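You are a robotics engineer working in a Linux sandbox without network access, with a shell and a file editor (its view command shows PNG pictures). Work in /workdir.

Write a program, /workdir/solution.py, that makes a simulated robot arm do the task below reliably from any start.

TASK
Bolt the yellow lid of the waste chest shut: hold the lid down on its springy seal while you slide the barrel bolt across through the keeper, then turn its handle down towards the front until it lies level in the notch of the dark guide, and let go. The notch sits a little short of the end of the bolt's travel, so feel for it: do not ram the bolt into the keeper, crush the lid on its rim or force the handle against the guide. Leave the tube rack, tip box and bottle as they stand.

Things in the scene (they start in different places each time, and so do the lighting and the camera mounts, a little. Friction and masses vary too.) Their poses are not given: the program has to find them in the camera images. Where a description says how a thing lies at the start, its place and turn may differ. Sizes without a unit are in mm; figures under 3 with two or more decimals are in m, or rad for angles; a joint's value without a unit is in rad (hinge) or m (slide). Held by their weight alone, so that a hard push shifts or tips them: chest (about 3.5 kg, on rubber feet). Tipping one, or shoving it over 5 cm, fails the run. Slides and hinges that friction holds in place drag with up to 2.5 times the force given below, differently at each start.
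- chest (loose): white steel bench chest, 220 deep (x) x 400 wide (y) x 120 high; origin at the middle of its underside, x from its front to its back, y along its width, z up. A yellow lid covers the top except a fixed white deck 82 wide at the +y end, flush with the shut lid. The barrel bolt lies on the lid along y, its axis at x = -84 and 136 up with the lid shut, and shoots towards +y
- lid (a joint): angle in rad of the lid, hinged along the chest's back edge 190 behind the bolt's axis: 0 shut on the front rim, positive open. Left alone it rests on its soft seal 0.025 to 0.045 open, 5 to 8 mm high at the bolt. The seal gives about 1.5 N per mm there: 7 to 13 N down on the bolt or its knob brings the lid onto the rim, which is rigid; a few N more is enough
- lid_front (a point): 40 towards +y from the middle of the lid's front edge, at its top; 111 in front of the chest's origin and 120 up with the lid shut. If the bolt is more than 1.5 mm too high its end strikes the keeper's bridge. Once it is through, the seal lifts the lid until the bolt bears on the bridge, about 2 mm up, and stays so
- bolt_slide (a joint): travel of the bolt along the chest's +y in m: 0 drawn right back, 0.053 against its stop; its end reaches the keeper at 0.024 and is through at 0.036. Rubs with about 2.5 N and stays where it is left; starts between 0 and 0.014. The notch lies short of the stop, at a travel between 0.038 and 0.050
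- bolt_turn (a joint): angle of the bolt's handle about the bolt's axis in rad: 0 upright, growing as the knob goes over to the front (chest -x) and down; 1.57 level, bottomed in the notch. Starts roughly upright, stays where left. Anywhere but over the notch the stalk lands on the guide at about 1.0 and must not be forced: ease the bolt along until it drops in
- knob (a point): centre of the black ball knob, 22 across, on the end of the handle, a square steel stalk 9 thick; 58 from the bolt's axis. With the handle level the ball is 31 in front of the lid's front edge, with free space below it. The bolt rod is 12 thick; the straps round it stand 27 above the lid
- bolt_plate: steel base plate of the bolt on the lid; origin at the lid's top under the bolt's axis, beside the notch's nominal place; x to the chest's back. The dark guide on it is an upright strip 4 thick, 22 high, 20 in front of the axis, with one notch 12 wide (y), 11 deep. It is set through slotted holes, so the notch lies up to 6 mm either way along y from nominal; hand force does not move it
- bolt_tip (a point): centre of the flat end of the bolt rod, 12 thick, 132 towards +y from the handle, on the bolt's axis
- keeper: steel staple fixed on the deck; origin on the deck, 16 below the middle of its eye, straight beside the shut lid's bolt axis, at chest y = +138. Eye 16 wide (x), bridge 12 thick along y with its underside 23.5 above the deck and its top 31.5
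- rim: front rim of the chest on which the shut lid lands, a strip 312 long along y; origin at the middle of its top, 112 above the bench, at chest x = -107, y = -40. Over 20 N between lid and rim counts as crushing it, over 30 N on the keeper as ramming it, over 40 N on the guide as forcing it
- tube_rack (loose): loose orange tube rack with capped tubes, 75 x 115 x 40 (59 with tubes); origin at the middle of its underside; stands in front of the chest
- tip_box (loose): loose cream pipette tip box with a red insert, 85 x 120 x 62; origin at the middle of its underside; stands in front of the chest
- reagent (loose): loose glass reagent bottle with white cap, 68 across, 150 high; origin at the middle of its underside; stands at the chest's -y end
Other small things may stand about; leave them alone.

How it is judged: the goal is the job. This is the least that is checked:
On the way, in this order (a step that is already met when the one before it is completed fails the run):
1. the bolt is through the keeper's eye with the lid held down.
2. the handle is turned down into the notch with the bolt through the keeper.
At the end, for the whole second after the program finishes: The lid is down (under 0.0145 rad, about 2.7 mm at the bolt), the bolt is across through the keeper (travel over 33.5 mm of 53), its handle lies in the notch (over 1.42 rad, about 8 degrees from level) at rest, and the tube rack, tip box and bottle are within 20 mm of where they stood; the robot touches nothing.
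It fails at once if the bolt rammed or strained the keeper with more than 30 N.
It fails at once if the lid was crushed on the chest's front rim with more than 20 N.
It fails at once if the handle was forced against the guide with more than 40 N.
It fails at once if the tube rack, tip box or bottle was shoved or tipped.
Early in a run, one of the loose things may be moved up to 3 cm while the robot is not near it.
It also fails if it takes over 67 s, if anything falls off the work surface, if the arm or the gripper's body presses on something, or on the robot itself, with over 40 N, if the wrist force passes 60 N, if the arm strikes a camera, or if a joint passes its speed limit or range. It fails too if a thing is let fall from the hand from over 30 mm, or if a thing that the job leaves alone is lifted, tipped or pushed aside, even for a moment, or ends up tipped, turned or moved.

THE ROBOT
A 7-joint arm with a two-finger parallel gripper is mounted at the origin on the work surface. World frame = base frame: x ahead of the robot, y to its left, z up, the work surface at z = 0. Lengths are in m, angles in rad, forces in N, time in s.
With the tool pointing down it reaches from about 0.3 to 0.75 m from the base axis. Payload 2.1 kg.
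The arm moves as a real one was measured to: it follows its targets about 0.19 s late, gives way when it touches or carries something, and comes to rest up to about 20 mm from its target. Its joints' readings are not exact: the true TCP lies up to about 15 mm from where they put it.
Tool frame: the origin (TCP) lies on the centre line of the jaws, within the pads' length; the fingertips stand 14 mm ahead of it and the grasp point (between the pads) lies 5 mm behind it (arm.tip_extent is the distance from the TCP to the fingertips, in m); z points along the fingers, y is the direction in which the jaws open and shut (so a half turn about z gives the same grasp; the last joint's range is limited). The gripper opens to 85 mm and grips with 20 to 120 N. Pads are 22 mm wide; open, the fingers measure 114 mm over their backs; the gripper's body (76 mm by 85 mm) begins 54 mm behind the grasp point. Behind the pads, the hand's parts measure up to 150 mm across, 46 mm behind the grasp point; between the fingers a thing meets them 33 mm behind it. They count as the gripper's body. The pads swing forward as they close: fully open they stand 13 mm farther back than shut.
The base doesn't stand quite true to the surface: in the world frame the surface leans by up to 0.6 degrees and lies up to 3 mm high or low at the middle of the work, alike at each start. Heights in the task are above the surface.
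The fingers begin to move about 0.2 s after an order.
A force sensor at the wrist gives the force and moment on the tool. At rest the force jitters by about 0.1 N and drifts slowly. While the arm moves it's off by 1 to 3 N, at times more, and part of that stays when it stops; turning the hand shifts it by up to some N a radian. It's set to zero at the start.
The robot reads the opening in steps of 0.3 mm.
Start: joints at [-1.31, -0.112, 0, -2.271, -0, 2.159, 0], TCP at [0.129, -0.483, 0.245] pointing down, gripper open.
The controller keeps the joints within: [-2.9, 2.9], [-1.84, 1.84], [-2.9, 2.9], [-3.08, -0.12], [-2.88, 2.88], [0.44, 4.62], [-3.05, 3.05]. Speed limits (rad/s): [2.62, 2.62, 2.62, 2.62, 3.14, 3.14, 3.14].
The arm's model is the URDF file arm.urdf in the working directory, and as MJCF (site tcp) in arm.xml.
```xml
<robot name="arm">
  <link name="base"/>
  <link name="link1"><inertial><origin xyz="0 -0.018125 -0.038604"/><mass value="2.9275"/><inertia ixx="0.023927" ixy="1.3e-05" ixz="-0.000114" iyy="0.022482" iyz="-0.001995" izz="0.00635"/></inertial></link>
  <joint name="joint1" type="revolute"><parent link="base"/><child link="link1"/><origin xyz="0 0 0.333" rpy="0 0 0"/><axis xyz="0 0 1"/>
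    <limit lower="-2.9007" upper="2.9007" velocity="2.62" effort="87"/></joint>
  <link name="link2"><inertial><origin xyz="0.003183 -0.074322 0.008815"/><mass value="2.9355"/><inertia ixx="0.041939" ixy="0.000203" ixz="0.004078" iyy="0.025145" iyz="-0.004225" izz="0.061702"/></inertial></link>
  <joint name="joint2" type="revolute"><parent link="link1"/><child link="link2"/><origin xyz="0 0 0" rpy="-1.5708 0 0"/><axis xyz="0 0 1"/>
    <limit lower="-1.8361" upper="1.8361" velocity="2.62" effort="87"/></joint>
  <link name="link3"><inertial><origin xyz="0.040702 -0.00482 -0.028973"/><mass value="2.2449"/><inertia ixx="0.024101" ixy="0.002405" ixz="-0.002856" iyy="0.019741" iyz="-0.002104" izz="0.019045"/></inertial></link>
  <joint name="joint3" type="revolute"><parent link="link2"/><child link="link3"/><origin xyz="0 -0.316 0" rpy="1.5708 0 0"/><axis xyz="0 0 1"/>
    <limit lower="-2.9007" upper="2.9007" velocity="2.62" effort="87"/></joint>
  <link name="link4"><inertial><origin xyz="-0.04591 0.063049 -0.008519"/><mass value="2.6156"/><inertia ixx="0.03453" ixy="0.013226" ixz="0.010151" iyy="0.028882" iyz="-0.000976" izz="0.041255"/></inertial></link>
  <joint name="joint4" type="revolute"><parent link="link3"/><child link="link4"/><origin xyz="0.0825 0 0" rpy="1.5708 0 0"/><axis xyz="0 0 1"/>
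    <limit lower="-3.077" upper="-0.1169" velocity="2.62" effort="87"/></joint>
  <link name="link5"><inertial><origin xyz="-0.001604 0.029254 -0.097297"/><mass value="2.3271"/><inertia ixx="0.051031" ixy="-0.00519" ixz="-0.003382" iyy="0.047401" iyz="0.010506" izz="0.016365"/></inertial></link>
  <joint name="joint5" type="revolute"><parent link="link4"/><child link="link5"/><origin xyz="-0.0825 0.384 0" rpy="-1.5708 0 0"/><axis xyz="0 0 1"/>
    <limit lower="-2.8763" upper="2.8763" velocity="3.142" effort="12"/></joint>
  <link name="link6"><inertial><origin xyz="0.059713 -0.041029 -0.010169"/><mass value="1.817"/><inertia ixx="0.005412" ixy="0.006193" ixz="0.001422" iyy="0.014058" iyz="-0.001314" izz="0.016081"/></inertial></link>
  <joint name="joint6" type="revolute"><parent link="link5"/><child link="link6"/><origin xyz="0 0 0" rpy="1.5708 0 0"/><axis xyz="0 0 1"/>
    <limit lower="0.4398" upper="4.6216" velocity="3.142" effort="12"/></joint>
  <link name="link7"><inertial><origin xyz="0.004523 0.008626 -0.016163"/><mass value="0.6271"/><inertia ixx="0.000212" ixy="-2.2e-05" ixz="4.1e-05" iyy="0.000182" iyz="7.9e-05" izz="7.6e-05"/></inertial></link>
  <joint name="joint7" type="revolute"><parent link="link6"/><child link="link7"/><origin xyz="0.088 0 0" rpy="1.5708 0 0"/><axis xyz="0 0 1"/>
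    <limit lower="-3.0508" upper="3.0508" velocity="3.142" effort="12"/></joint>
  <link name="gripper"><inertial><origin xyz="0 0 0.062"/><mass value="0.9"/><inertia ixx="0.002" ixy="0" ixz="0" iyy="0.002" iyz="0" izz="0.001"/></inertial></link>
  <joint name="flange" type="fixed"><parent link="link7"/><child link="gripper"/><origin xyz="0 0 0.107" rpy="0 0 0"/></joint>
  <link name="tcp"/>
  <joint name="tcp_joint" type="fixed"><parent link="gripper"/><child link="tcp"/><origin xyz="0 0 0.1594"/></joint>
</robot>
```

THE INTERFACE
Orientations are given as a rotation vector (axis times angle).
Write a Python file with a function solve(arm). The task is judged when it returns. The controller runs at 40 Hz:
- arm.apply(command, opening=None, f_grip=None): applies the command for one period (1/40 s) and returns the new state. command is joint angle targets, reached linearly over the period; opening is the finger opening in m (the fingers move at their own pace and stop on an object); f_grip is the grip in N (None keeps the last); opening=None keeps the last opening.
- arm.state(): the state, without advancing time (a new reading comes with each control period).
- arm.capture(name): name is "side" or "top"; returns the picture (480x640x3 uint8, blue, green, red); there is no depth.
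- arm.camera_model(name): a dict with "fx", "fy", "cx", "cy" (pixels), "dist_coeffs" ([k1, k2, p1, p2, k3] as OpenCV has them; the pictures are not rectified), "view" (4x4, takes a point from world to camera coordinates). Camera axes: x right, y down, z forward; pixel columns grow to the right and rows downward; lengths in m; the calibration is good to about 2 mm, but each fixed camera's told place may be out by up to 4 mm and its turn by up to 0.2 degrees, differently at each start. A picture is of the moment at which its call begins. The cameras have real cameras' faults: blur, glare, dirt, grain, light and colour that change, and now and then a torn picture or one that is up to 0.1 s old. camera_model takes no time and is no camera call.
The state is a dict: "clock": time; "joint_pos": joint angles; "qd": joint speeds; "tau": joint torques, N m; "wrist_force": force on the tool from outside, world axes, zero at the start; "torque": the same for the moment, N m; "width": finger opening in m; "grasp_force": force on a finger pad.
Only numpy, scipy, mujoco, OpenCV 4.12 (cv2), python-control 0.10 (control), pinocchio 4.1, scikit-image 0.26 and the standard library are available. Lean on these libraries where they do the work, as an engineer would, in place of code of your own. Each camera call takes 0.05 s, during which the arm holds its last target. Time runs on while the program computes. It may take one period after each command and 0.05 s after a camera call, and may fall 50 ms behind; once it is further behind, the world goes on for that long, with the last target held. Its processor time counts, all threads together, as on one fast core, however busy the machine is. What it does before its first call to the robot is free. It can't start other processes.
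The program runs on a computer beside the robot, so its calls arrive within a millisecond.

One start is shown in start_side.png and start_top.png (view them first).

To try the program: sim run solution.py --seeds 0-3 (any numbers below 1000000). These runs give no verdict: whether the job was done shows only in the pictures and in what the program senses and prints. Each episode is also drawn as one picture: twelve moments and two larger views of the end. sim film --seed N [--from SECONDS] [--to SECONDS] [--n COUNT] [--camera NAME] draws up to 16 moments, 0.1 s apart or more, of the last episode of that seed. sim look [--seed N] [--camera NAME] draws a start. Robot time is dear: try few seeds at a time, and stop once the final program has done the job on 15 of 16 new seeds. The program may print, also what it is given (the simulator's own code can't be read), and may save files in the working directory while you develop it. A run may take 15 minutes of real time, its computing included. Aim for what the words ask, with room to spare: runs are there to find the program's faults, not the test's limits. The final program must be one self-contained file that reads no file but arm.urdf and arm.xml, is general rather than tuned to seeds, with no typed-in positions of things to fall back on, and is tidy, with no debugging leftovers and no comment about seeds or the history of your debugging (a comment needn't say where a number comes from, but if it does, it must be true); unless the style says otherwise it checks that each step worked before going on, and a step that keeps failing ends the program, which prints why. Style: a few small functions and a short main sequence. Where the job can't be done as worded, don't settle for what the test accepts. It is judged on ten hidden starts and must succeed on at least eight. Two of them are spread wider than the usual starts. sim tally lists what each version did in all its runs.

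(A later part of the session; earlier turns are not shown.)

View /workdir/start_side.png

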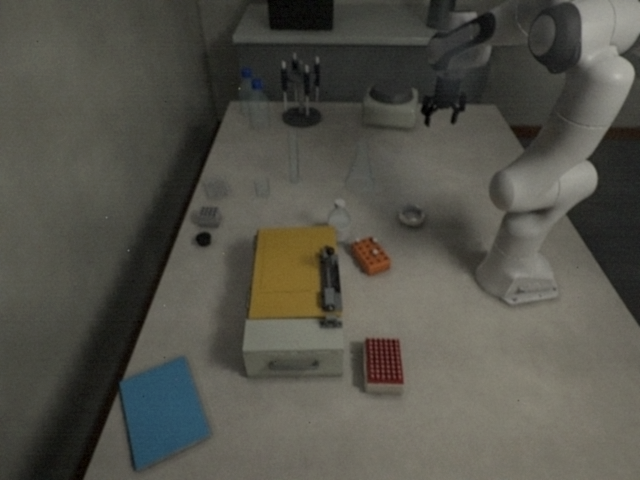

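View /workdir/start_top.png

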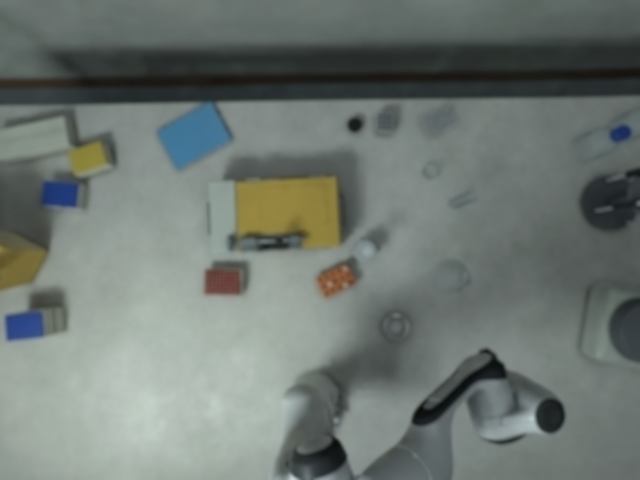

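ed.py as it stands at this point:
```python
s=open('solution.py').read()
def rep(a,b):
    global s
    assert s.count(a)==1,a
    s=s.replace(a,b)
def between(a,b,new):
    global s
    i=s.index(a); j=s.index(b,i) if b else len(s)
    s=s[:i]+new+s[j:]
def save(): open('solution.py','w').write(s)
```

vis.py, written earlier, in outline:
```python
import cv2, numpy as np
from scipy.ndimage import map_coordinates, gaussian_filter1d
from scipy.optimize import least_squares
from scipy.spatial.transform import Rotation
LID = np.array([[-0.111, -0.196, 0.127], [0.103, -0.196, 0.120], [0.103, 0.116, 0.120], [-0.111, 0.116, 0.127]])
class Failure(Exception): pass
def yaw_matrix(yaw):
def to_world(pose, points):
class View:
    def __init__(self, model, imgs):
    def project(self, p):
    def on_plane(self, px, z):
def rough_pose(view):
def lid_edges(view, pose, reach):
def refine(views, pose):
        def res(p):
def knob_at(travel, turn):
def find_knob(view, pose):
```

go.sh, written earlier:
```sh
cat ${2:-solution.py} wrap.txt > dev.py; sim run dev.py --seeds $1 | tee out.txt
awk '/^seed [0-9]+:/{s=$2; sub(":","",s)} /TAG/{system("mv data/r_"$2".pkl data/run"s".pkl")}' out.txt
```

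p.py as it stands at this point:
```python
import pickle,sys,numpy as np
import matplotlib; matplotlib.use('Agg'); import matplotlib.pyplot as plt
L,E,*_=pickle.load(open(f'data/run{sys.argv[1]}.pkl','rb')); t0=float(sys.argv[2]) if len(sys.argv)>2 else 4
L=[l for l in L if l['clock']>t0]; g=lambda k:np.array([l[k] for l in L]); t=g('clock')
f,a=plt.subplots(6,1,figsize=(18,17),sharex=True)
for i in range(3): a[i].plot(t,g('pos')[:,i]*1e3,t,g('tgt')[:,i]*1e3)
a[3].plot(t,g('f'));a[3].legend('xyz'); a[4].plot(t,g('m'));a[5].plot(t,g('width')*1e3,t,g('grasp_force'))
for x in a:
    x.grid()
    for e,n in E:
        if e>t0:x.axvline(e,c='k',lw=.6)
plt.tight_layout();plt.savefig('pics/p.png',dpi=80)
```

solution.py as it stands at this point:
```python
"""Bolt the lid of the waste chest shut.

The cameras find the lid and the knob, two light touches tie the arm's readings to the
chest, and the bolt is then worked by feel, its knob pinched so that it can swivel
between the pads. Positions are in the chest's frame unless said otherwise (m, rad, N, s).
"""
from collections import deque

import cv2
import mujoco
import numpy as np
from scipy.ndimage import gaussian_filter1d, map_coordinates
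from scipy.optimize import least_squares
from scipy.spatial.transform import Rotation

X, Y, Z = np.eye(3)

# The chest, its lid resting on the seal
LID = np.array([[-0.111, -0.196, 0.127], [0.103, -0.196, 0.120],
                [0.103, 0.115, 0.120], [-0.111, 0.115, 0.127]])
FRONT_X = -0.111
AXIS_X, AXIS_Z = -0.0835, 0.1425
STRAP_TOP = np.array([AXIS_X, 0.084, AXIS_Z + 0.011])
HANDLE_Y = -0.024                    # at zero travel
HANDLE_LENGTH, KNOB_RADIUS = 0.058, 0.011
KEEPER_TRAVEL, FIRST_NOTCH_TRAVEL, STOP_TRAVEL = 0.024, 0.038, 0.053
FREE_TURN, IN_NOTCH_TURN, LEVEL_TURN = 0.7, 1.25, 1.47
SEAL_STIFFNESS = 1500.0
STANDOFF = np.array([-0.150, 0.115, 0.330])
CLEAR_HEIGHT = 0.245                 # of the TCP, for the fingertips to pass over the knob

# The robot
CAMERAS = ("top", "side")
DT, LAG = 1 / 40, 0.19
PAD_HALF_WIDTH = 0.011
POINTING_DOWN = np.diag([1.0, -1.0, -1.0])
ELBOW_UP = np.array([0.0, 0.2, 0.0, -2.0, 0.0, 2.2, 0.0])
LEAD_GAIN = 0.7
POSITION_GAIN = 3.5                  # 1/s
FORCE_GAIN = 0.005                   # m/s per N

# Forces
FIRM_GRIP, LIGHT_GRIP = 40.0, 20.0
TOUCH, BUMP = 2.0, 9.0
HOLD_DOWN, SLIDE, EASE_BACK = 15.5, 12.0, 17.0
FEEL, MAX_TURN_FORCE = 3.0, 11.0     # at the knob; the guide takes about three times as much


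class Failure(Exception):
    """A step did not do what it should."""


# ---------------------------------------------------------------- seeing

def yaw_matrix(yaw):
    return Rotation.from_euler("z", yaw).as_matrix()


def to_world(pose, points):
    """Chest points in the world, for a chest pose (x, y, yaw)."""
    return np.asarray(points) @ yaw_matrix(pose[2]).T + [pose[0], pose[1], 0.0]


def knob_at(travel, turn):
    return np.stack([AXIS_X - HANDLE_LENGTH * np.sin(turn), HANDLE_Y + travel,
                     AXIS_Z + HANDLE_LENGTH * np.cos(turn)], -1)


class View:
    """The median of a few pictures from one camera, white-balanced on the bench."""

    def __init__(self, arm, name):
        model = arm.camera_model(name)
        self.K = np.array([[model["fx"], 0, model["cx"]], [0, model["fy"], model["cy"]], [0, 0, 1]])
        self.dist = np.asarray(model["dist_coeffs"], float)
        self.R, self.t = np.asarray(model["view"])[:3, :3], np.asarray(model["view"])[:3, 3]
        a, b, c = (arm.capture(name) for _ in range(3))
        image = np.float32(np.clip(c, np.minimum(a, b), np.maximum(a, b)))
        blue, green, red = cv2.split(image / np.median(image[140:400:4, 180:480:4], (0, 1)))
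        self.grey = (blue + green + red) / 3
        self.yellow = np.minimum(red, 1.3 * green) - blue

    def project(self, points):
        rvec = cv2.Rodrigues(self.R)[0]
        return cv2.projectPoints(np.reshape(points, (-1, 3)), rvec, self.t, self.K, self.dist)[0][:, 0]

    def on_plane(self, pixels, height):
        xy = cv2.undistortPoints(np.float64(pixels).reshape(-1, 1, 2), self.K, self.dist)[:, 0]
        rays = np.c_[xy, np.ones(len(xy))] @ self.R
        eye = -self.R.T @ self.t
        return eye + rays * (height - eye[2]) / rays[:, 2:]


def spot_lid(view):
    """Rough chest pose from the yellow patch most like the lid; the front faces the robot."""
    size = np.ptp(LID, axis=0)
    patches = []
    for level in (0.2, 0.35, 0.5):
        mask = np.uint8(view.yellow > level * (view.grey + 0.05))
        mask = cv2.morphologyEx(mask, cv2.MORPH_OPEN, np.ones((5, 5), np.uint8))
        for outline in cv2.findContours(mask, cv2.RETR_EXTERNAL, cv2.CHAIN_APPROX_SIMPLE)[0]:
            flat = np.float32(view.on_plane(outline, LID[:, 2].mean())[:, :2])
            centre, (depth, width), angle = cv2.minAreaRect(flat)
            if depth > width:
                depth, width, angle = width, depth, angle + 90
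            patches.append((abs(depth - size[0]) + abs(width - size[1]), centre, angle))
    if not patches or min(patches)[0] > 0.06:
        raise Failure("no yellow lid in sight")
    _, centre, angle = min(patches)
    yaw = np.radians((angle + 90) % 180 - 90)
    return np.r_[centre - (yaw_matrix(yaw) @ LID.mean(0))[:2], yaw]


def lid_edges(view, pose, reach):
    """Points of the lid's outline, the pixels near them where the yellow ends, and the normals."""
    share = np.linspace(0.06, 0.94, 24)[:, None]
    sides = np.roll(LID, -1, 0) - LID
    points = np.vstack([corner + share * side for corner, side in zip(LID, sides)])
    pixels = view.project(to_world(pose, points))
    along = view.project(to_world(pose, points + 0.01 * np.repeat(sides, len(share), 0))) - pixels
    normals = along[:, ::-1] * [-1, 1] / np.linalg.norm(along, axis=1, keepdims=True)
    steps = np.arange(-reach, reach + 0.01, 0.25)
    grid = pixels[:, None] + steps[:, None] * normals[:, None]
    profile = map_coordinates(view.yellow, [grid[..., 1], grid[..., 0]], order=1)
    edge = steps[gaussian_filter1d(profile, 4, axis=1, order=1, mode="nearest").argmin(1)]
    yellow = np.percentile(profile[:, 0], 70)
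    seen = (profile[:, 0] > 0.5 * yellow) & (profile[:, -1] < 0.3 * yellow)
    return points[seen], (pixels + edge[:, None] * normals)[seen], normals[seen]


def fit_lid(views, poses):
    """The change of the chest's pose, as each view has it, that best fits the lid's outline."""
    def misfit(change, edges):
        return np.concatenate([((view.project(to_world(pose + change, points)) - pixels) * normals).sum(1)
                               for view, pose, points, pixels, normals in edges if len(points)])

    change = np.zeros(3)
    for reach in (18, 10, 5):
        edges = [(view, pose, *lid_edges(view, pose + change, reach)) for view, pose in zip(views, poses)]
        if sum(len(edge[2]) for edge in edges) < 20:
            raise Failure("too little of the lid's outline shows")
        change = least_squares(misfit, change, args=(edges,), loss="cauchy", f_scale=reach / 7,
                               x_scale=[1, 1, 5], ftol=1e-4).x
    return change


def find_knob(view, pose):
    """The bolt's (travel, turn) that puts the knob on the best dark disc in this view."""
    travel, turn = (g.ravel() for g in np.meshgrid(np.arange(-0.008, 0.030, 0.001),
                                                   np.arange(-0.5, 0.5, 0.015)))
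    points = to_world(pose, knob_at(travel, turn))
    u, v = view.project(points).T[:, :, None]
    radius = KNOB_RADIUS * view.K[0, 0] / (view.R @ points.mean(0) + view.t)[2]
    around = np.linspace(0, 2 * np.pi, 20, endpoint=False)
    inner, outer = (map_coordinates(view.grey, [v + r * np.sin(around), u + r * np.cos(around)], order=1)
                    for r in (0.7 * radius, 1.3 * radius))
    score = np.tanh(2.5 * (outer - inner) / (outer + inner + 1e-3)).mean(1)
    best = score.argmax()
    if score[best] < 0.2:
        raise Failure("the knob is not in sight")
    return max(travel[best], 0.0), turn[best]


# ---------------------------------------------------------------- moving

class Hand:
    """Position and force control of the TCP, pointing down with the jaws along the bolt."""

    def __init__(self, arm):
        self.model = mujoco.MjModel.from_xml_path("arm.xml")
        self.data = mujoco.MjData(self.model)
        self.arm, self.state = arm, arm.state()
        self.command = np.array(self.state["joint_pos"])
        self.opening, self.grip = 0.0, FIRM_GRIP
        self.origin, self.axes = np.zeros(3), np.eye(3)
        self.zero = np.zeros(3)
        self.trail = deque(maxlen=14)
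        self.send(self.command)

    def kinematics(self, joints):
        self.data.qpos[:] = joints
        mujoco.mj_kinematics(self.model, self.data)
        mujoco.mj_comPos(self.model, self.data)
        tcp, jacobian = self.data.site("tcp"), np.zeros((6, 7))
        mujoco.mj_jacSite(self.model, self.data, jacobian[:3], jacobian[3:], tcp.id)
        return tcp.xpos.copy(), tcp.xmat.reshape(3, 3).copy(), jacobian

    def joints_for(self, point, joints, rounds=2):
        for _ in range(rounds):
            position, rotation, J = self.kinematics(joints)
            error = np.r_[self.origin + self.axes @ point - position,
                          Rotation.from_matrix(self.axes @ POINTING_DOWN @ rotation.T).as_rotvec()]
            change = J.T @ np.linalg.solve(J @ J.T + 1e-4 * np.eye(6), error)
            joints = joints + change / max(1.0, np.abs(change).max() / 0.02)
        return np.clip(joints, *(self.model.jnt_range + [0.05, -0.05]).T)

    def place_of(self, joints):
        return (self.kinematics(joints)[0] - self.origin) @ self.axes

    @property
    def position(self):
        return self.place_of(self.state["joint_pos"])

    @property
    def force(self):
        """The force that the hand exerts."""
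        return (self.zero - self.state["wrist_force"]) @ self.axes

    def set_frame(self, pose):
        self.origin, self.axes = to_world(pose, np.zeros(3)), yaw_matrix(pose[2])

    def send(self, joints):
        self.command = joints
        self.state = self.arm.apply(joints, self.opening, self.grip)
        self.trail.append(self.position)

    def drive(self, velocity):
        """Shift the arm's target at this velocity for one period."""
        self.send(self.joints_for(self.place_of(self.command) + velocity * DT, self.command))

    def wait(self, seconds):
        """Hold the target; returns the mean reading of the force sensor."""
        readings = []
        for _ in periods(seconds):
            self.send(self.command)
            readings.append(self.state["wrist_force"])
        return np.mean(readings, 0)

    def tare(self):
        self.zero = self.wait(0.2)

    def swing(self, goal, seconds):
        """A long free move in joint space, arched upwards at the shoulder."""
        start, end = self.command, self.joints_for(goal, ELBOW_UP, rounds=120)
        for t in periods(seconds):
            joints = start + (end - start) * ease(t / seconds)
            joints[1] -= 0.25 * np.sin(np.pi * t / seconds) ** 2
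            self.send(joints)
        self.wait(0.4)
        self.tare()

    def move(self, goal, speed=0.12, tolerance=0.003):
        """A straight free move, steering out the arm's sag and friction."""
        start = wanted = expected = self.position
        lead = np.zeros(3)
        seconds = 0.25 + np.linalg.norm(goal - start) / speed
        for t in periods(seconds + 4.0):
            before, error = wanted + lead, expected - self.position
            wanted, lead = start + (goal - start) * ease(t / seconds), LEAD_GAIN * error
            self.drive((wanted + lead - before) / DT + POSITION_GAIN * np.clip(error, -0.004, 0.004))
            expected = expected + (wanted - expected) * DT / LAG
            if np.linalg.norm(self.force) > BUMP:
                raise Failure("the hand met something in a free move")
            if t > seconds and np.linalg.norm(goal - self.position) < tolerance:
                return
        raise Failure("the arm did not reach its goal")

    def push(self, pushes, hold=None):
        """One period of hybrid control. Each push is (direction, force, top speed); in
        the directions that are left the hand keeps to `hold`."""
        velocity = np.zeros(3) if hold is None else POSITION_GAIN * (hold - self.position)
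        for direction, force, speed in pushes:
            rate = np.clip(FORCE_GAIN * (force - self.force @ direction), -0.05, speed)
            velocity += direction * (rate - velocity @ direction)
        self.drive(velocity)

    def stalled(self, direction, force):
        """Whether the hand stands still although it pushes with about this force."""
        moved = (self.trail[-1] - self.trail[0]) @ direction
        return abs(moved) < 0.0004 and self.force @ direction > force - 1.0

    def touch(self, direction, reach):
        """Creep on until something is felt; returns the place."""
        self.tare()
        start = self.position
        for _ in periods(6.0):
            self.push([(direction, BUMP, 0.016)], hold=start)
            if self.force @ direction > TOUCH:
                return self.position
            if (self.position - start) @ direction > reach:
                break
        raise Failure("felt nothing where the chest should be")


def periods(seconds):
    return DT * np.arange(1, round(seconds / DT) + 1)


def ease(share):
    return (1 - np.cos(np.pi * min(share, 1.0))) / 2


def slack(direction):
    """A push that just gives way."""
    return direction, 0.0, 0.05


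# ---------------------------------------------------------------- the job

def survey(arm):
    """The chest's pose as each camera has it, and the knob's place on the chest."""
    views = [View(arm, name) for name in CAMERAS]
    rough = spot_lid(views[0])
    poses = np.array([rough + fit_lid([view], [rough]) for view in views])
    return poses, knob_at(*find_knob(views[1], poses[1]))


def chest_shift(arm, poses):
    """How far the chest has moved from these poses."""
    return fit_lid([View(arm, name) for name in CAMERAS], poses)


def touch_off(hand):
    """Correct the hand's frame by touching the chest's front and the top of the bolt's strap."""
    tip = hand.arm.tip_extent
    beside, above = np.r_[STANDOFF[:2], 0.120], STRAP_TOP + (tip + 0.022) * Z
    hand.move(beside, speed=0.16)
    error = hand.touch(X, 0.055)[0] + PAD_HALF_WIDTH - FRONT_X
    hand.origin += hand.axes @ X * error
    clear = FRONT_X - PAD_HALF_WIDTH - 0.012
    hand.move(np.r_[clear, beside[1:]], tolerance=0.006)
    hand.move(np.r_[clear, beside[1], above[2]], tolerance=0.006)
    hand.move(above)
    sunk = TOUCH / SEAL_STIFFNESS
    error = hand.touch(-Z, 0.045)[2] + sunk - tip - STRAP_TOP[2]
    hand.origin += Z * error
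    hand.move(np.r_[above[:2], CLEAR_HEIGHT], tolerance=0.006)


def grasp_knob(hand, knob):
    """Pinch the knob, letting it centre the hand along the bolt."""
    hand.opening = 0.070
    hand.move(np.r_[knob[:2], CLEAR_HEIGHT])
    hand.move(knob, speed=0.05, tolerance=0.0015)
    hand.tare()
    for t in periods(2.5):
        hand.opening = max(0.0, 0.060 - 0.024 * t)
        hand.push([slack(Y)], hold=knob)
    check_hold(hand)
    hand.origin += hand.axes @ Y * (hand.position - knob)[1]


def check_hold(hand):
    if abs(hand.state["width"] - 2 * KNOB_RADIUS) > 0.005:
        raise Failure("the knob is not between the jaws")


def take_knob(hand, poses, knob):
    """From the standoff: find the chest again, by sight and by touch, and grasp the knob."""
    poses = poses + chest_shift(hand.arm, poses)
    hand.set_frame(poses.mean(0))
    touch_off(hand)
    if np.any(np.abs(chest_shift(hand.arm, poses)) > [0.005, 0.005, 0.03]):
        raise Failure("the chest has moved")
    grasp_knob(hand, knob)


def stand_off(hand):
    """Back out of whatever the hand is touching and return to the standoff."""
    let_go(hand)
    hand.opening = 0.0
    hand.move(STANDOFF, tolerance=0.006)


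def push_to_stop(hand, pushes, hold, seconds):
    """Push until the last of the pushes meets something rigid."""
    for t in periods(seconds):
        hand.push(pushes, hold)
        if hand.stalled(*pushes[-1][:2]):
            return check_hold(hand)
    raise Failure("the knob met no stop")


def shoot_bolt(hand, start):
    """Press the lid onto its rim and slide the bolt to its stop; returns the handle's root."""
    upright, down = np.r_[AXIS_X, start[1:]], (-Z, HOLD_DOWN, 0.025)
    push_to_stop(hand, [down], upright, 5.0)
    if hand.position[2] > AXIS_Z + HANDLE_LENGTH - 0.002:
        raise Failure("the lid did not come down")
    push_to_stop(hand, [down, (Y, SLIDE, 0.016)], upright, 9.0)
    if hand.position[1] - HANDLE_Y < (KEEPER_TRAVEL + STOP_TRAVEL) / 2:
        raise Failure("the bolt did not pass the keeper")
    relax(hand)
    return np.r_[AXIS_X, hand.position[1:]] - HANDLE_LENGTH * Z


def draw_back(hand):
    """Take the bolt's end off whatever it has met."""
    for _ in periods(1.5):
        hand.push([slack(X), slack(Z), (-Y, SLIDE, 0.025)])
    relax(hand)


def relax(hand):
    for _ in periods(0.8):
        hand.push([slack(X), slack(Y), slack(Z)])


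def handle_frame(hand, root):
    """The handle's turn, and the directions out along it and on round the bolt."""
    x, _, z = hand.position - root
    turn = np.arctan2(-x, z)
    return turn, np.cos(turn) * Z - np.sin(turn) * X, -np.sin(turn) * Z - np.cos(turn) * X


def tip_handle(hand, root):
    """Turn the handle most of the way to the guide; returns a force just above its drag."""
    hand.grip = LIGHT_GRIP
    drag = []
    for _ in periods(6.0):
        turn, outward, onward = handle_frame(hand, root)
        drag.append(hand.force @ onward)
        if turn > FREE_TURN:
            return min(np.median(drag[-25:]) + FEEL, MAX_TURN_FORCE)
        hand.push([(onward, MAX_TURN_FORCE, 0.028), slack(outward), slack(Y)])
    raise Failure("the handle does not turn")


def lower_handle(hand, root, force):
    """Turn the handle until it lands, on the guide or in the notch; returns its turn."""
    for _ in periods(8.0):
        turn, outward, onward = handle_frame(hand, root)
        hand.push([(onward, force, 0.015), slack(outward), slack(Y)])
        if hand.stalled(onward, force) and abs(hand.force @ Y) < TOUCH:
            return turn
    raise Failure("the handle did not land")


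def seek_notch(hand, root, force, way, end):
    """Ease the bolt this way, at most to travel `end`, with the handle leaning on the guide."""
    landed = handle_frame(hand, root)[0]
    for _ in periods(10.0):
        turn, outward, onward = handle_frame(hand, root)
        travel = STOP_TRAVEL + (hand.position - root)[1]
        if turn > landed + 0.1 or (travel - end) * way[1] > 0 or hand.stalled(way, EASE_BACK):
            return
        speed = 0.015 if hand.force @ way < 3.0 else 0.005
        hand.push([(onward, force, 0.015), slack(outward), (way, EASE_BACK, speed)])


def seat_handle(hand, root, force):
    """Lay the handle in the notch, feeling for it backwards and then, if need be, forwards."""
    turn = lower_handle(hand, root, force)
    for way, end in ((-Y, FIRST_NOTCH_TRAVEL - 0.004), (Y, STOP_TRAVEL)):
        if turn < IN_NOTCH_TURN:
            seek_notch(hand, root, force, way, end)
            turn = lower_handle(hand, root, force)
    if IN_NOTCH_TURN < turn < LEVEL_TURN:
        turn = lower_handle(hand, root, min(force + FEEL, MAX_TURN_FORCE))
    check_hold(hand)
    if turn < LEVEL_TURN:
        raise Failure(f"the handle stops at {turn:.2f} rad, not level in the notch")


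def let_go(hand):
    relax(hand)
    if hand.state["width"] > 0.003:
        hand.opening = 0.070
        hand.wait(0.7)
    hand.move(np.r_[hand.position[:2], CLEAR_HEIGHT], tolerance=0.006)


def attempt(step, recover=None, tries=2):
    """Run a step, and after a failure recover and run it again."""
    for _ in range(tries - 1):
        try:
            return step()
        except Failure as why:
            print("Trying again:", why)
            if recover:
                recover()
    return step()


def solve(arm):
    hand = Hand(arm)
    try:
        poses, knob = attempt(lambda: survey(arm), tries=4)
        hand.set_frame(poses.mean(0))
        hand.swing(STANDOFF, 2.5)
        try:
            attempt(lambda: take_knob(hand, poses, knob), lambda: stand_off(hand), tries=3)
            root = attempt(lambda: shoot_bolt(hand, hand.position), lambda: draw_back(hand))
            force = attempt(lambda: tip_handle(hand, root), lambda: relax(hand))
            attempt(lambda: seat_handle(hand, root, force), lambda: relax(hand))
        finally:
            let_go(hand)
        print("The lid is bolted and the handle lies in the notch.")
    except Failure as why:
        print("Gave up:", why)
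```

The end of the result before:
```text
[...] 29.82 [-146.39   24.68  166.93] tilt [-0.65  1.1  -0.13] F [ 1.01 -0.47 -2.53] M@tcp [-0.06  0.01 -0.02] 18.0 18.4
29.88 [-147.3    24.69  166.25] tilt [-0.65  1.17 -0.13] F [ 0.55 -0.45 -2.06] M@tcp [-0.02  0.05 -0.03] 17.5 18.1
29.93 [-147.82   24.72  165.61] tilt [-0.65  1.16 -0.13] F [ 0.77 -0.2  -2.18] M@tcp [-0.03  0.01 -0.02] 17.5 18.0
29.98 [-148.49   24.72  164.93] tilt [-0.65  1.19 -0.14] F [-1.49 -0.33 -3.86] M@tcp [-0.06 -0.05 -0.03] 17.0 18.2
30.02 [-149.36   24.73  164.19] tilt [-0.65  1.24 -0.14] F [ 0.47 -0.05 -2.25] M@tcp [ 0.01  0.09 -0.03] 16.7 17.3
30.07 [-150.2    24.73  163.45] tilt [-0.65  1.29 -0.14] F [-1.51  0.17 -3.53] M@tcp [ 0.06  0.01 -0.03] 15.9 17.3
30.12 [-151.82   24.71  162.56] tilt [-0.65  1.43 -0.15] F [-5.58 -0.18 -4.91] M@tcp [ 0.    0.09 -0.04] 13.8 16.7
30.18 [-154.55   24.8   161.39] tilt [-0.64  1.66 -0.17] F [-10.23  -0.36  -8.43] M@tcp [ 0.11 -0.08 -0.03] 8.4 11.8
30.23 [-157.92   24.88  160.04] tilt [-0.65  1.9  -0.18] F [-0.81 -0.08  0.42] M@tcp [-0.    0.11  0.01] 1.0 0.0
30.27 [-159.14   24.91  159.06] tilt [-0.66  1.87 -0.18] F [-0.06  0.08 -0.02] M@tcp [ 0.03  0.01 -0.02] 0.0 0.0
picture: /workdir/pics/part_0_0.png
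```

```bash
cd /workdir; cat > e2.py <<'E'
from ed import *
rep('''    hand.grip = LIGHT_GRIP
''','''    loosen(hand)
''')
rep('def handle_frame','''def loosen(hand):
    """Ease the jaws until the knob can swivel between the pads."""
    hand.opening = hand.state["width"]
    for _ in periods(1.5):
        hand.opening += 1e-4 * (hand.state["grasp_force"] - LIGHT_GRIP) * DT
        hand.push([slack(X), slack(Y), slack(Z)])


def handle_frame''')
rep('''    x, _, z = hand.position - root
''','''    check_hold(hand)
    x, _, z = hand.position - root
''')
rep('40.0, 20.0','40.0, 10.0')
save()
E
python3 e2.py; sed -i 's/^for x in a:/r=[e for e,n in E if n=="shoot_bolt"]\nif r:\n    P=g("pos");k=np.searchsorted(t,r[-1]);b=a[5].twinx();b.plot(t[k:],1e3*np.hypot(P[k:,0]+.0835,P[k:,2]-P[k,2]+.058),"r");b.set_ylim(50,70)\n&/' p.py;  sh go.sh 0; python3 p.py 0 25
```

View /workdir/pics/p.png

```text
seed 0: ran (42.13 s)
  peaks (forces smoothed over 0.04 s; joint_speed as a share of its limit): {'wrist_N': 19.12, 'joint_speed': 0.36}
  printed:
    0.0 find_knob (np.float64(0.006), np.float64(-0.13999999999999968)) pos [ 128.3 -480.8  241.3] w 85.3
    0.0 survey (array([[0.6157, 0.1042, 0.2523],
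           [0.6093, 0.1111, 0.2551]]), array([-0.0754, -0.018 ,  0.1999])) pos [ 128.3 -480.8  241.3] w 85.3
    3.4 chest_shift [-0.0001 -0.0001  0.0018] pos [-153.   110.6  321.3] w 0.0
    13.7 touch_off None pos [-81.6  82.3 240.7] w 0.0 shift [8.1 0.  3.1]
    13.7 chest_shift [-0.0001  0.0005 -0.0014] pos [-81.6  82.3 240.7] w 0.0
    19.4 grasp_knob None pos [-75.7 -18.  199.8] w 19.3 shift [-0.  -4.6  0. ]
    26.5 shoot_bolt [-0.0835  0.0243  0.1379] pos [-84.1  24.3 195.9] w 19.3
    30.1 tip_handle 5.3375089985817565 pos [-121.8   24.3  183.3] w 20.9
    32.1 lower_handle 1.105377354715848 pos [-138.    24.5  165.3] w 20.9
    35.9 seek_notch None pos [-141.3   15.6  159.6] w 20.9
    37.8 lower_handle 1.618905512746947 pos [-146.6   16.   134.9] w 20.9
    40.5 let_go None pos [-147.8   13.6  240.7] w 69.9
    The lid is bolted and the handle lies in the notch.
    TAG 0.04652
seed 0 drawn, picture: /workdir/pics/film_16_0.png
1 run
```

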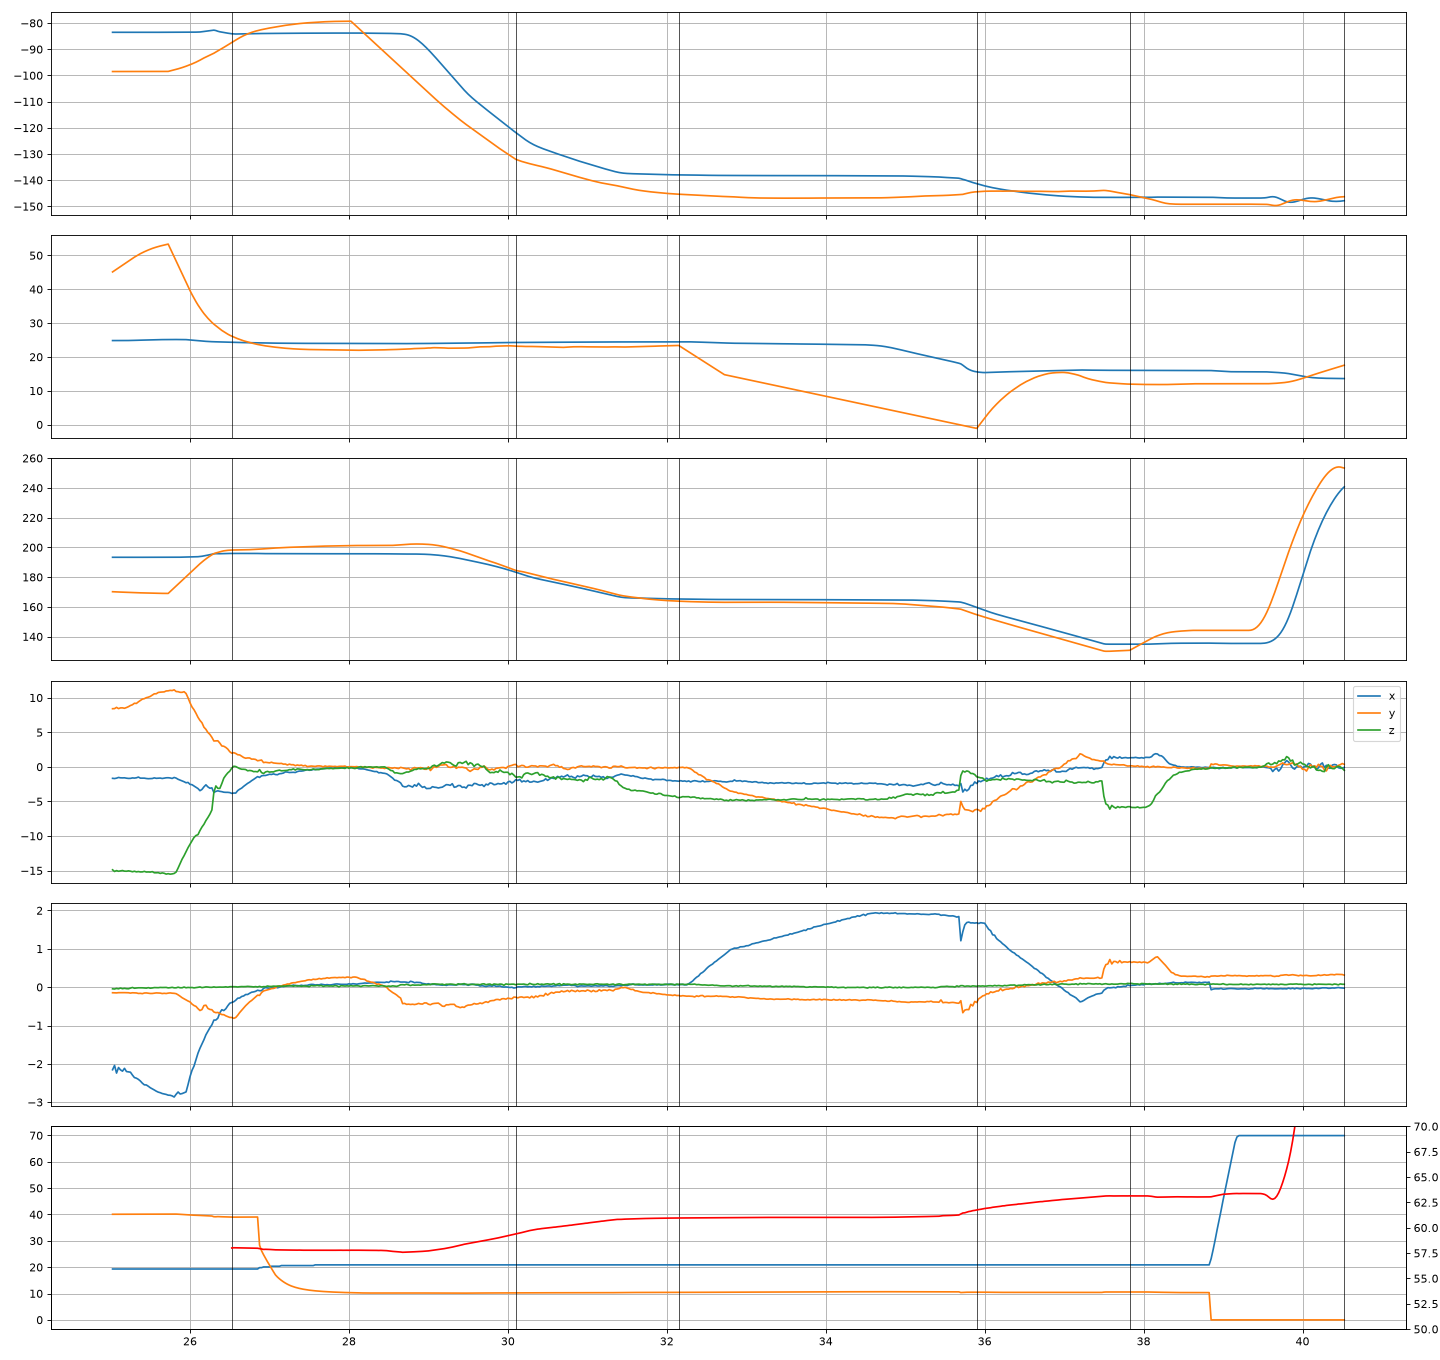

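```bash
cd /workdir; cat > e3.py <<'E'
from ed import *
rep('''    hand.opening = 0.070
    hand.move(np.r_[knob''','''    hand.origin += hand.axes @ X * CREEP / 2
    hand.opening = 0.070
    hand.move(np.r_[knob''')
rep('PAD_HALF_WIDTH = 0.011\n','PAD_HALF_WIDTH = 0.011\nCREEP = 0.006                        # of the knob, backwards across the pads, over the whole turn\n')
save()
E
python3 e3.py; sed -i 's/find_knob survey /find_knob /' wrap.txt; sh go.sh 1,3,7,9
cat > end.py <<'E'
import pickle,sys
from vis import *
T=[]
for s in sys.argv[1:]:
    L,E,d,o,A=pickle.load(open(f'data/run{s}.pkl','rb')); V=View(d['side']['model'],d['side']['imgs'])
    c=V.project(o+A@[-.1,.06,.14])[0].round().astype(int)
    im=V.image[c[1]-50:c[1]+50,c[0]-50:c[0]+50]; im=np.clip(im/np.percentile(im,97),0,1)**.7*255
    im=cv2.resize(im,None,fx=4,fy=4,interpolation=cv2.INTER_CUBIC).clip(0,255).astype(np.uint8); cv2.putText(im,s,(5,25),0,.8,(255,0,0),2); T.append(im)
while len(T)%4:T.append(0*T[0])
cv2.imwrite('pics/end.png',np.vstack([np.hstack(T[i:i+4]) for i in range(0,len(T),4)]))
E
python3 end.py 0 1 3 7 9
```

View /workdir/pics/end.png

```text
seed 1: ran (43.68 s)
  peaks (forces smoothed over 0.04 s; joint_speed as a share of its limit): {'wrist_N': 19.21, 'joint_speed': 0.37}
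  printed:
    0.0 find_knob (np.float64(0.0), np.float64(-0.18499999999999972)) pos [ 128.3 -480.8  241.3] w 85.3
    3.4 chest_shift [-0.0002 -0.0002  0.0005] pos [-151.9  112.4  322.9] w 0.0
    13.9 touch_off None pos [-83.2  81.  240.3] w 0.0 shift [ 4.9 -0.   1.1]
    13.9 chest_shift [-0.0004  0.0007 -0.0005] pos [-83.2  81.  240.3] w 0.0
    19.5 grasp_knob None pos [-73.6 -24.  199.6] w 19.3 shift [  3.  -12.8   0. ]
    27.6 shoot_bolt [-0.0835  0.0287  0.1405] pos [-83.5  28.7 198.5] w 19.3
    31.2 tip_handle 4.428786814374497 pos [-122.2   27.9  186. ] w 20.9
    33.1 lower_handle 1.090648164165764 pos [-137.7   28.   168.7] w 20.9
    37.3 seek_notch None pos [-141.2   18.3  162.8] w 20.9
    39.4 lower_handle 1.5978339713653686 pos [-146.1   18.4  138.8] w 20.9
    42.1 let_go None pos [-147.4   18.4  239.5] w 69.9
    The lid is bolted and the handle lies in the notch.
    TAG 0.02616
seed 3: ran (43.25 s)
  peaks (forces smoothed over 0.04 s; joint_speed as a share of its limit): {'wrist_N': 18.89, 'joint_speed': 0.31}
  printed:
    0.0 find_knob (0.0, np.float64(0.1750000000000006)) pos [ 128.3 -480.8  241.3] w 85.3
    3.4 chest_shift [ 0.0001 -0.      0.0004] pos [-149.   117.2  324.3] w 0.0
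    14.1 touch_off None pos [-82.   84.4 240.2] w 0.0 shift [ 5.4 -0.   3.2]
    14.1 chest_shift [-0.0002 -0.      0.001 ] pos [-82.   84.4 240.2] w 0.0
    19.6 grasp_knob None pos [-94.4 -24.  199.4] w 19.3 shift [ 3.  -5.8  0. ]
    27.6 shoot_bolt [-0.0835  0.0263  0.1369] pos [-87.1  26.3 194.9] w 19.3
    31.1 tip_handle 5.342992634271818 pos [-122.5   25.7  182.4] w 20.9
    33.0 lower_handle 1.1022306872707086 pos [-138.2   25.7  164.6] w 20.9
    36.8 seek_notch None pos [-141.4   18.7  158.7] w 20.9
    39.0 lower_handle 1.6046848279856487 pos [-146.2   18.9  134.8] w 20.9
    41.6 let_go None pos [-146.6   20.1  239.8] w 69.9
    The lid is bolted and the handle lies in the notch.
    TAG 0.03331
seed 7: ran (40.18 s)
  peaks (forces smoothed over 0.04 s; joint_speed as a share of its limit): {'wrist_N': 19.53, 'joint_speed': 0.36}
  printed:
    0.0 find_knob (np.float64(0.011), np.float64(0.0700000000000005)) pos [ 128.3 -480.8  241.3] w 85.3
    3.4 chest_shift [-0.0001 -0.0005 -0.0024] pos [-153.8  113.3  321.6] w 0.0
    13.2 touch_off None pos [-82.9  85.4 240.6] w 0.0 shift [9.6 0.  3.1]
    13.2 chest_shift [-0.0001 -0.0002 -0.0018] pos [-82.9  85.4 240.6] w 0.0
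    18.6 grasp_knob None pos [-87.7 -13.  200.2] w 19.3 shift [3.  2.7 0. ]
    24.8 shoot_bolt [-0.0835  0.0266  0.1375] pos [-83.2  26.6 195.5] w 19.3
    28.3 tip_handle 5.651315269141183 pos [-121.9   27.1  182.9] w 20.9
    30.4 lower_handle 1.1193997634889925 pos [-138.4   27.4  164.1] w 20.9
    34.0 seek_notch None pos [-141.6   20.7  158.2] w 20.9
    35.9 lower_handle 1.618712423813536 pos [-146.5   20.6  134.5] w 20.9
    38.6 let_go None pos [-147.    20.3  239.1] w 69.9
    The lid is bolted and the handle lies in the notch.
    TAG 0.03910
seed 9: ran (41.9 s)
  peaks (forces smoothed over 0.04 s; joint_speed as a share of its limit): {'wrist_N': 19.46, 'joint_speed': 0.3}
  printed:
    0.0 find_knob (np.float64(0.0010000000000000009), np.float64(-0.1549999999999997)) pos [ 128.3 -480.8  241.3] w 85.3
    3.4 chest_shift [-0.0001 -0.0001 -0.0003] pos [-153.   113.8  321.2] w 0.0
    13.6 touch_off None pos [-81.7  85.  241.1] w 0.0 shift [ 9.2 -0.   3.7]
    13.6 chest_shift [-0.0003  0.0001  0.0033] pos [-81.7  85.  241.1] w 0.0
    19.4 grasp_knob None pos [-74.7 -23.  199.8] w 19.3 shift [  3.  -13.3   0. ]
    26.8 shoot_bolt [-0.0835  0.0268  0.1399] pos [-83.9  26.8 197.9] w 19.3
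    30.4 tip_handle 5.329971422469386 pos [-121.7   26.8  184.3] w 20.9
    32.5 lower_handle 1.1009124243960466 pos [-136.8   27.   166.9] w 20.9
    35.8 seek_notch None pos [-139.9   19.3  161.6] w 20.9
    37.6 lower_handle 1.6074386381421222 pos [-144.9   19.3  137.6] w 20.9
    40.3 let_go None pos [-146.2   21.7  240.4] w 69.9
    The lid is bolted and the handle lies in the notch.
    TAG 0.02967
seed 1 drawn, picture: /workdir/pics/film_20_1.png
seed 3 drawn, picture: /workdir/pics/film_20_3.png
seed 7 drawn, picture: /workdir/pics/film_20_7.png
seed 9 drawn, picture: /workdir/pics/film_20_9.png
4 run
```

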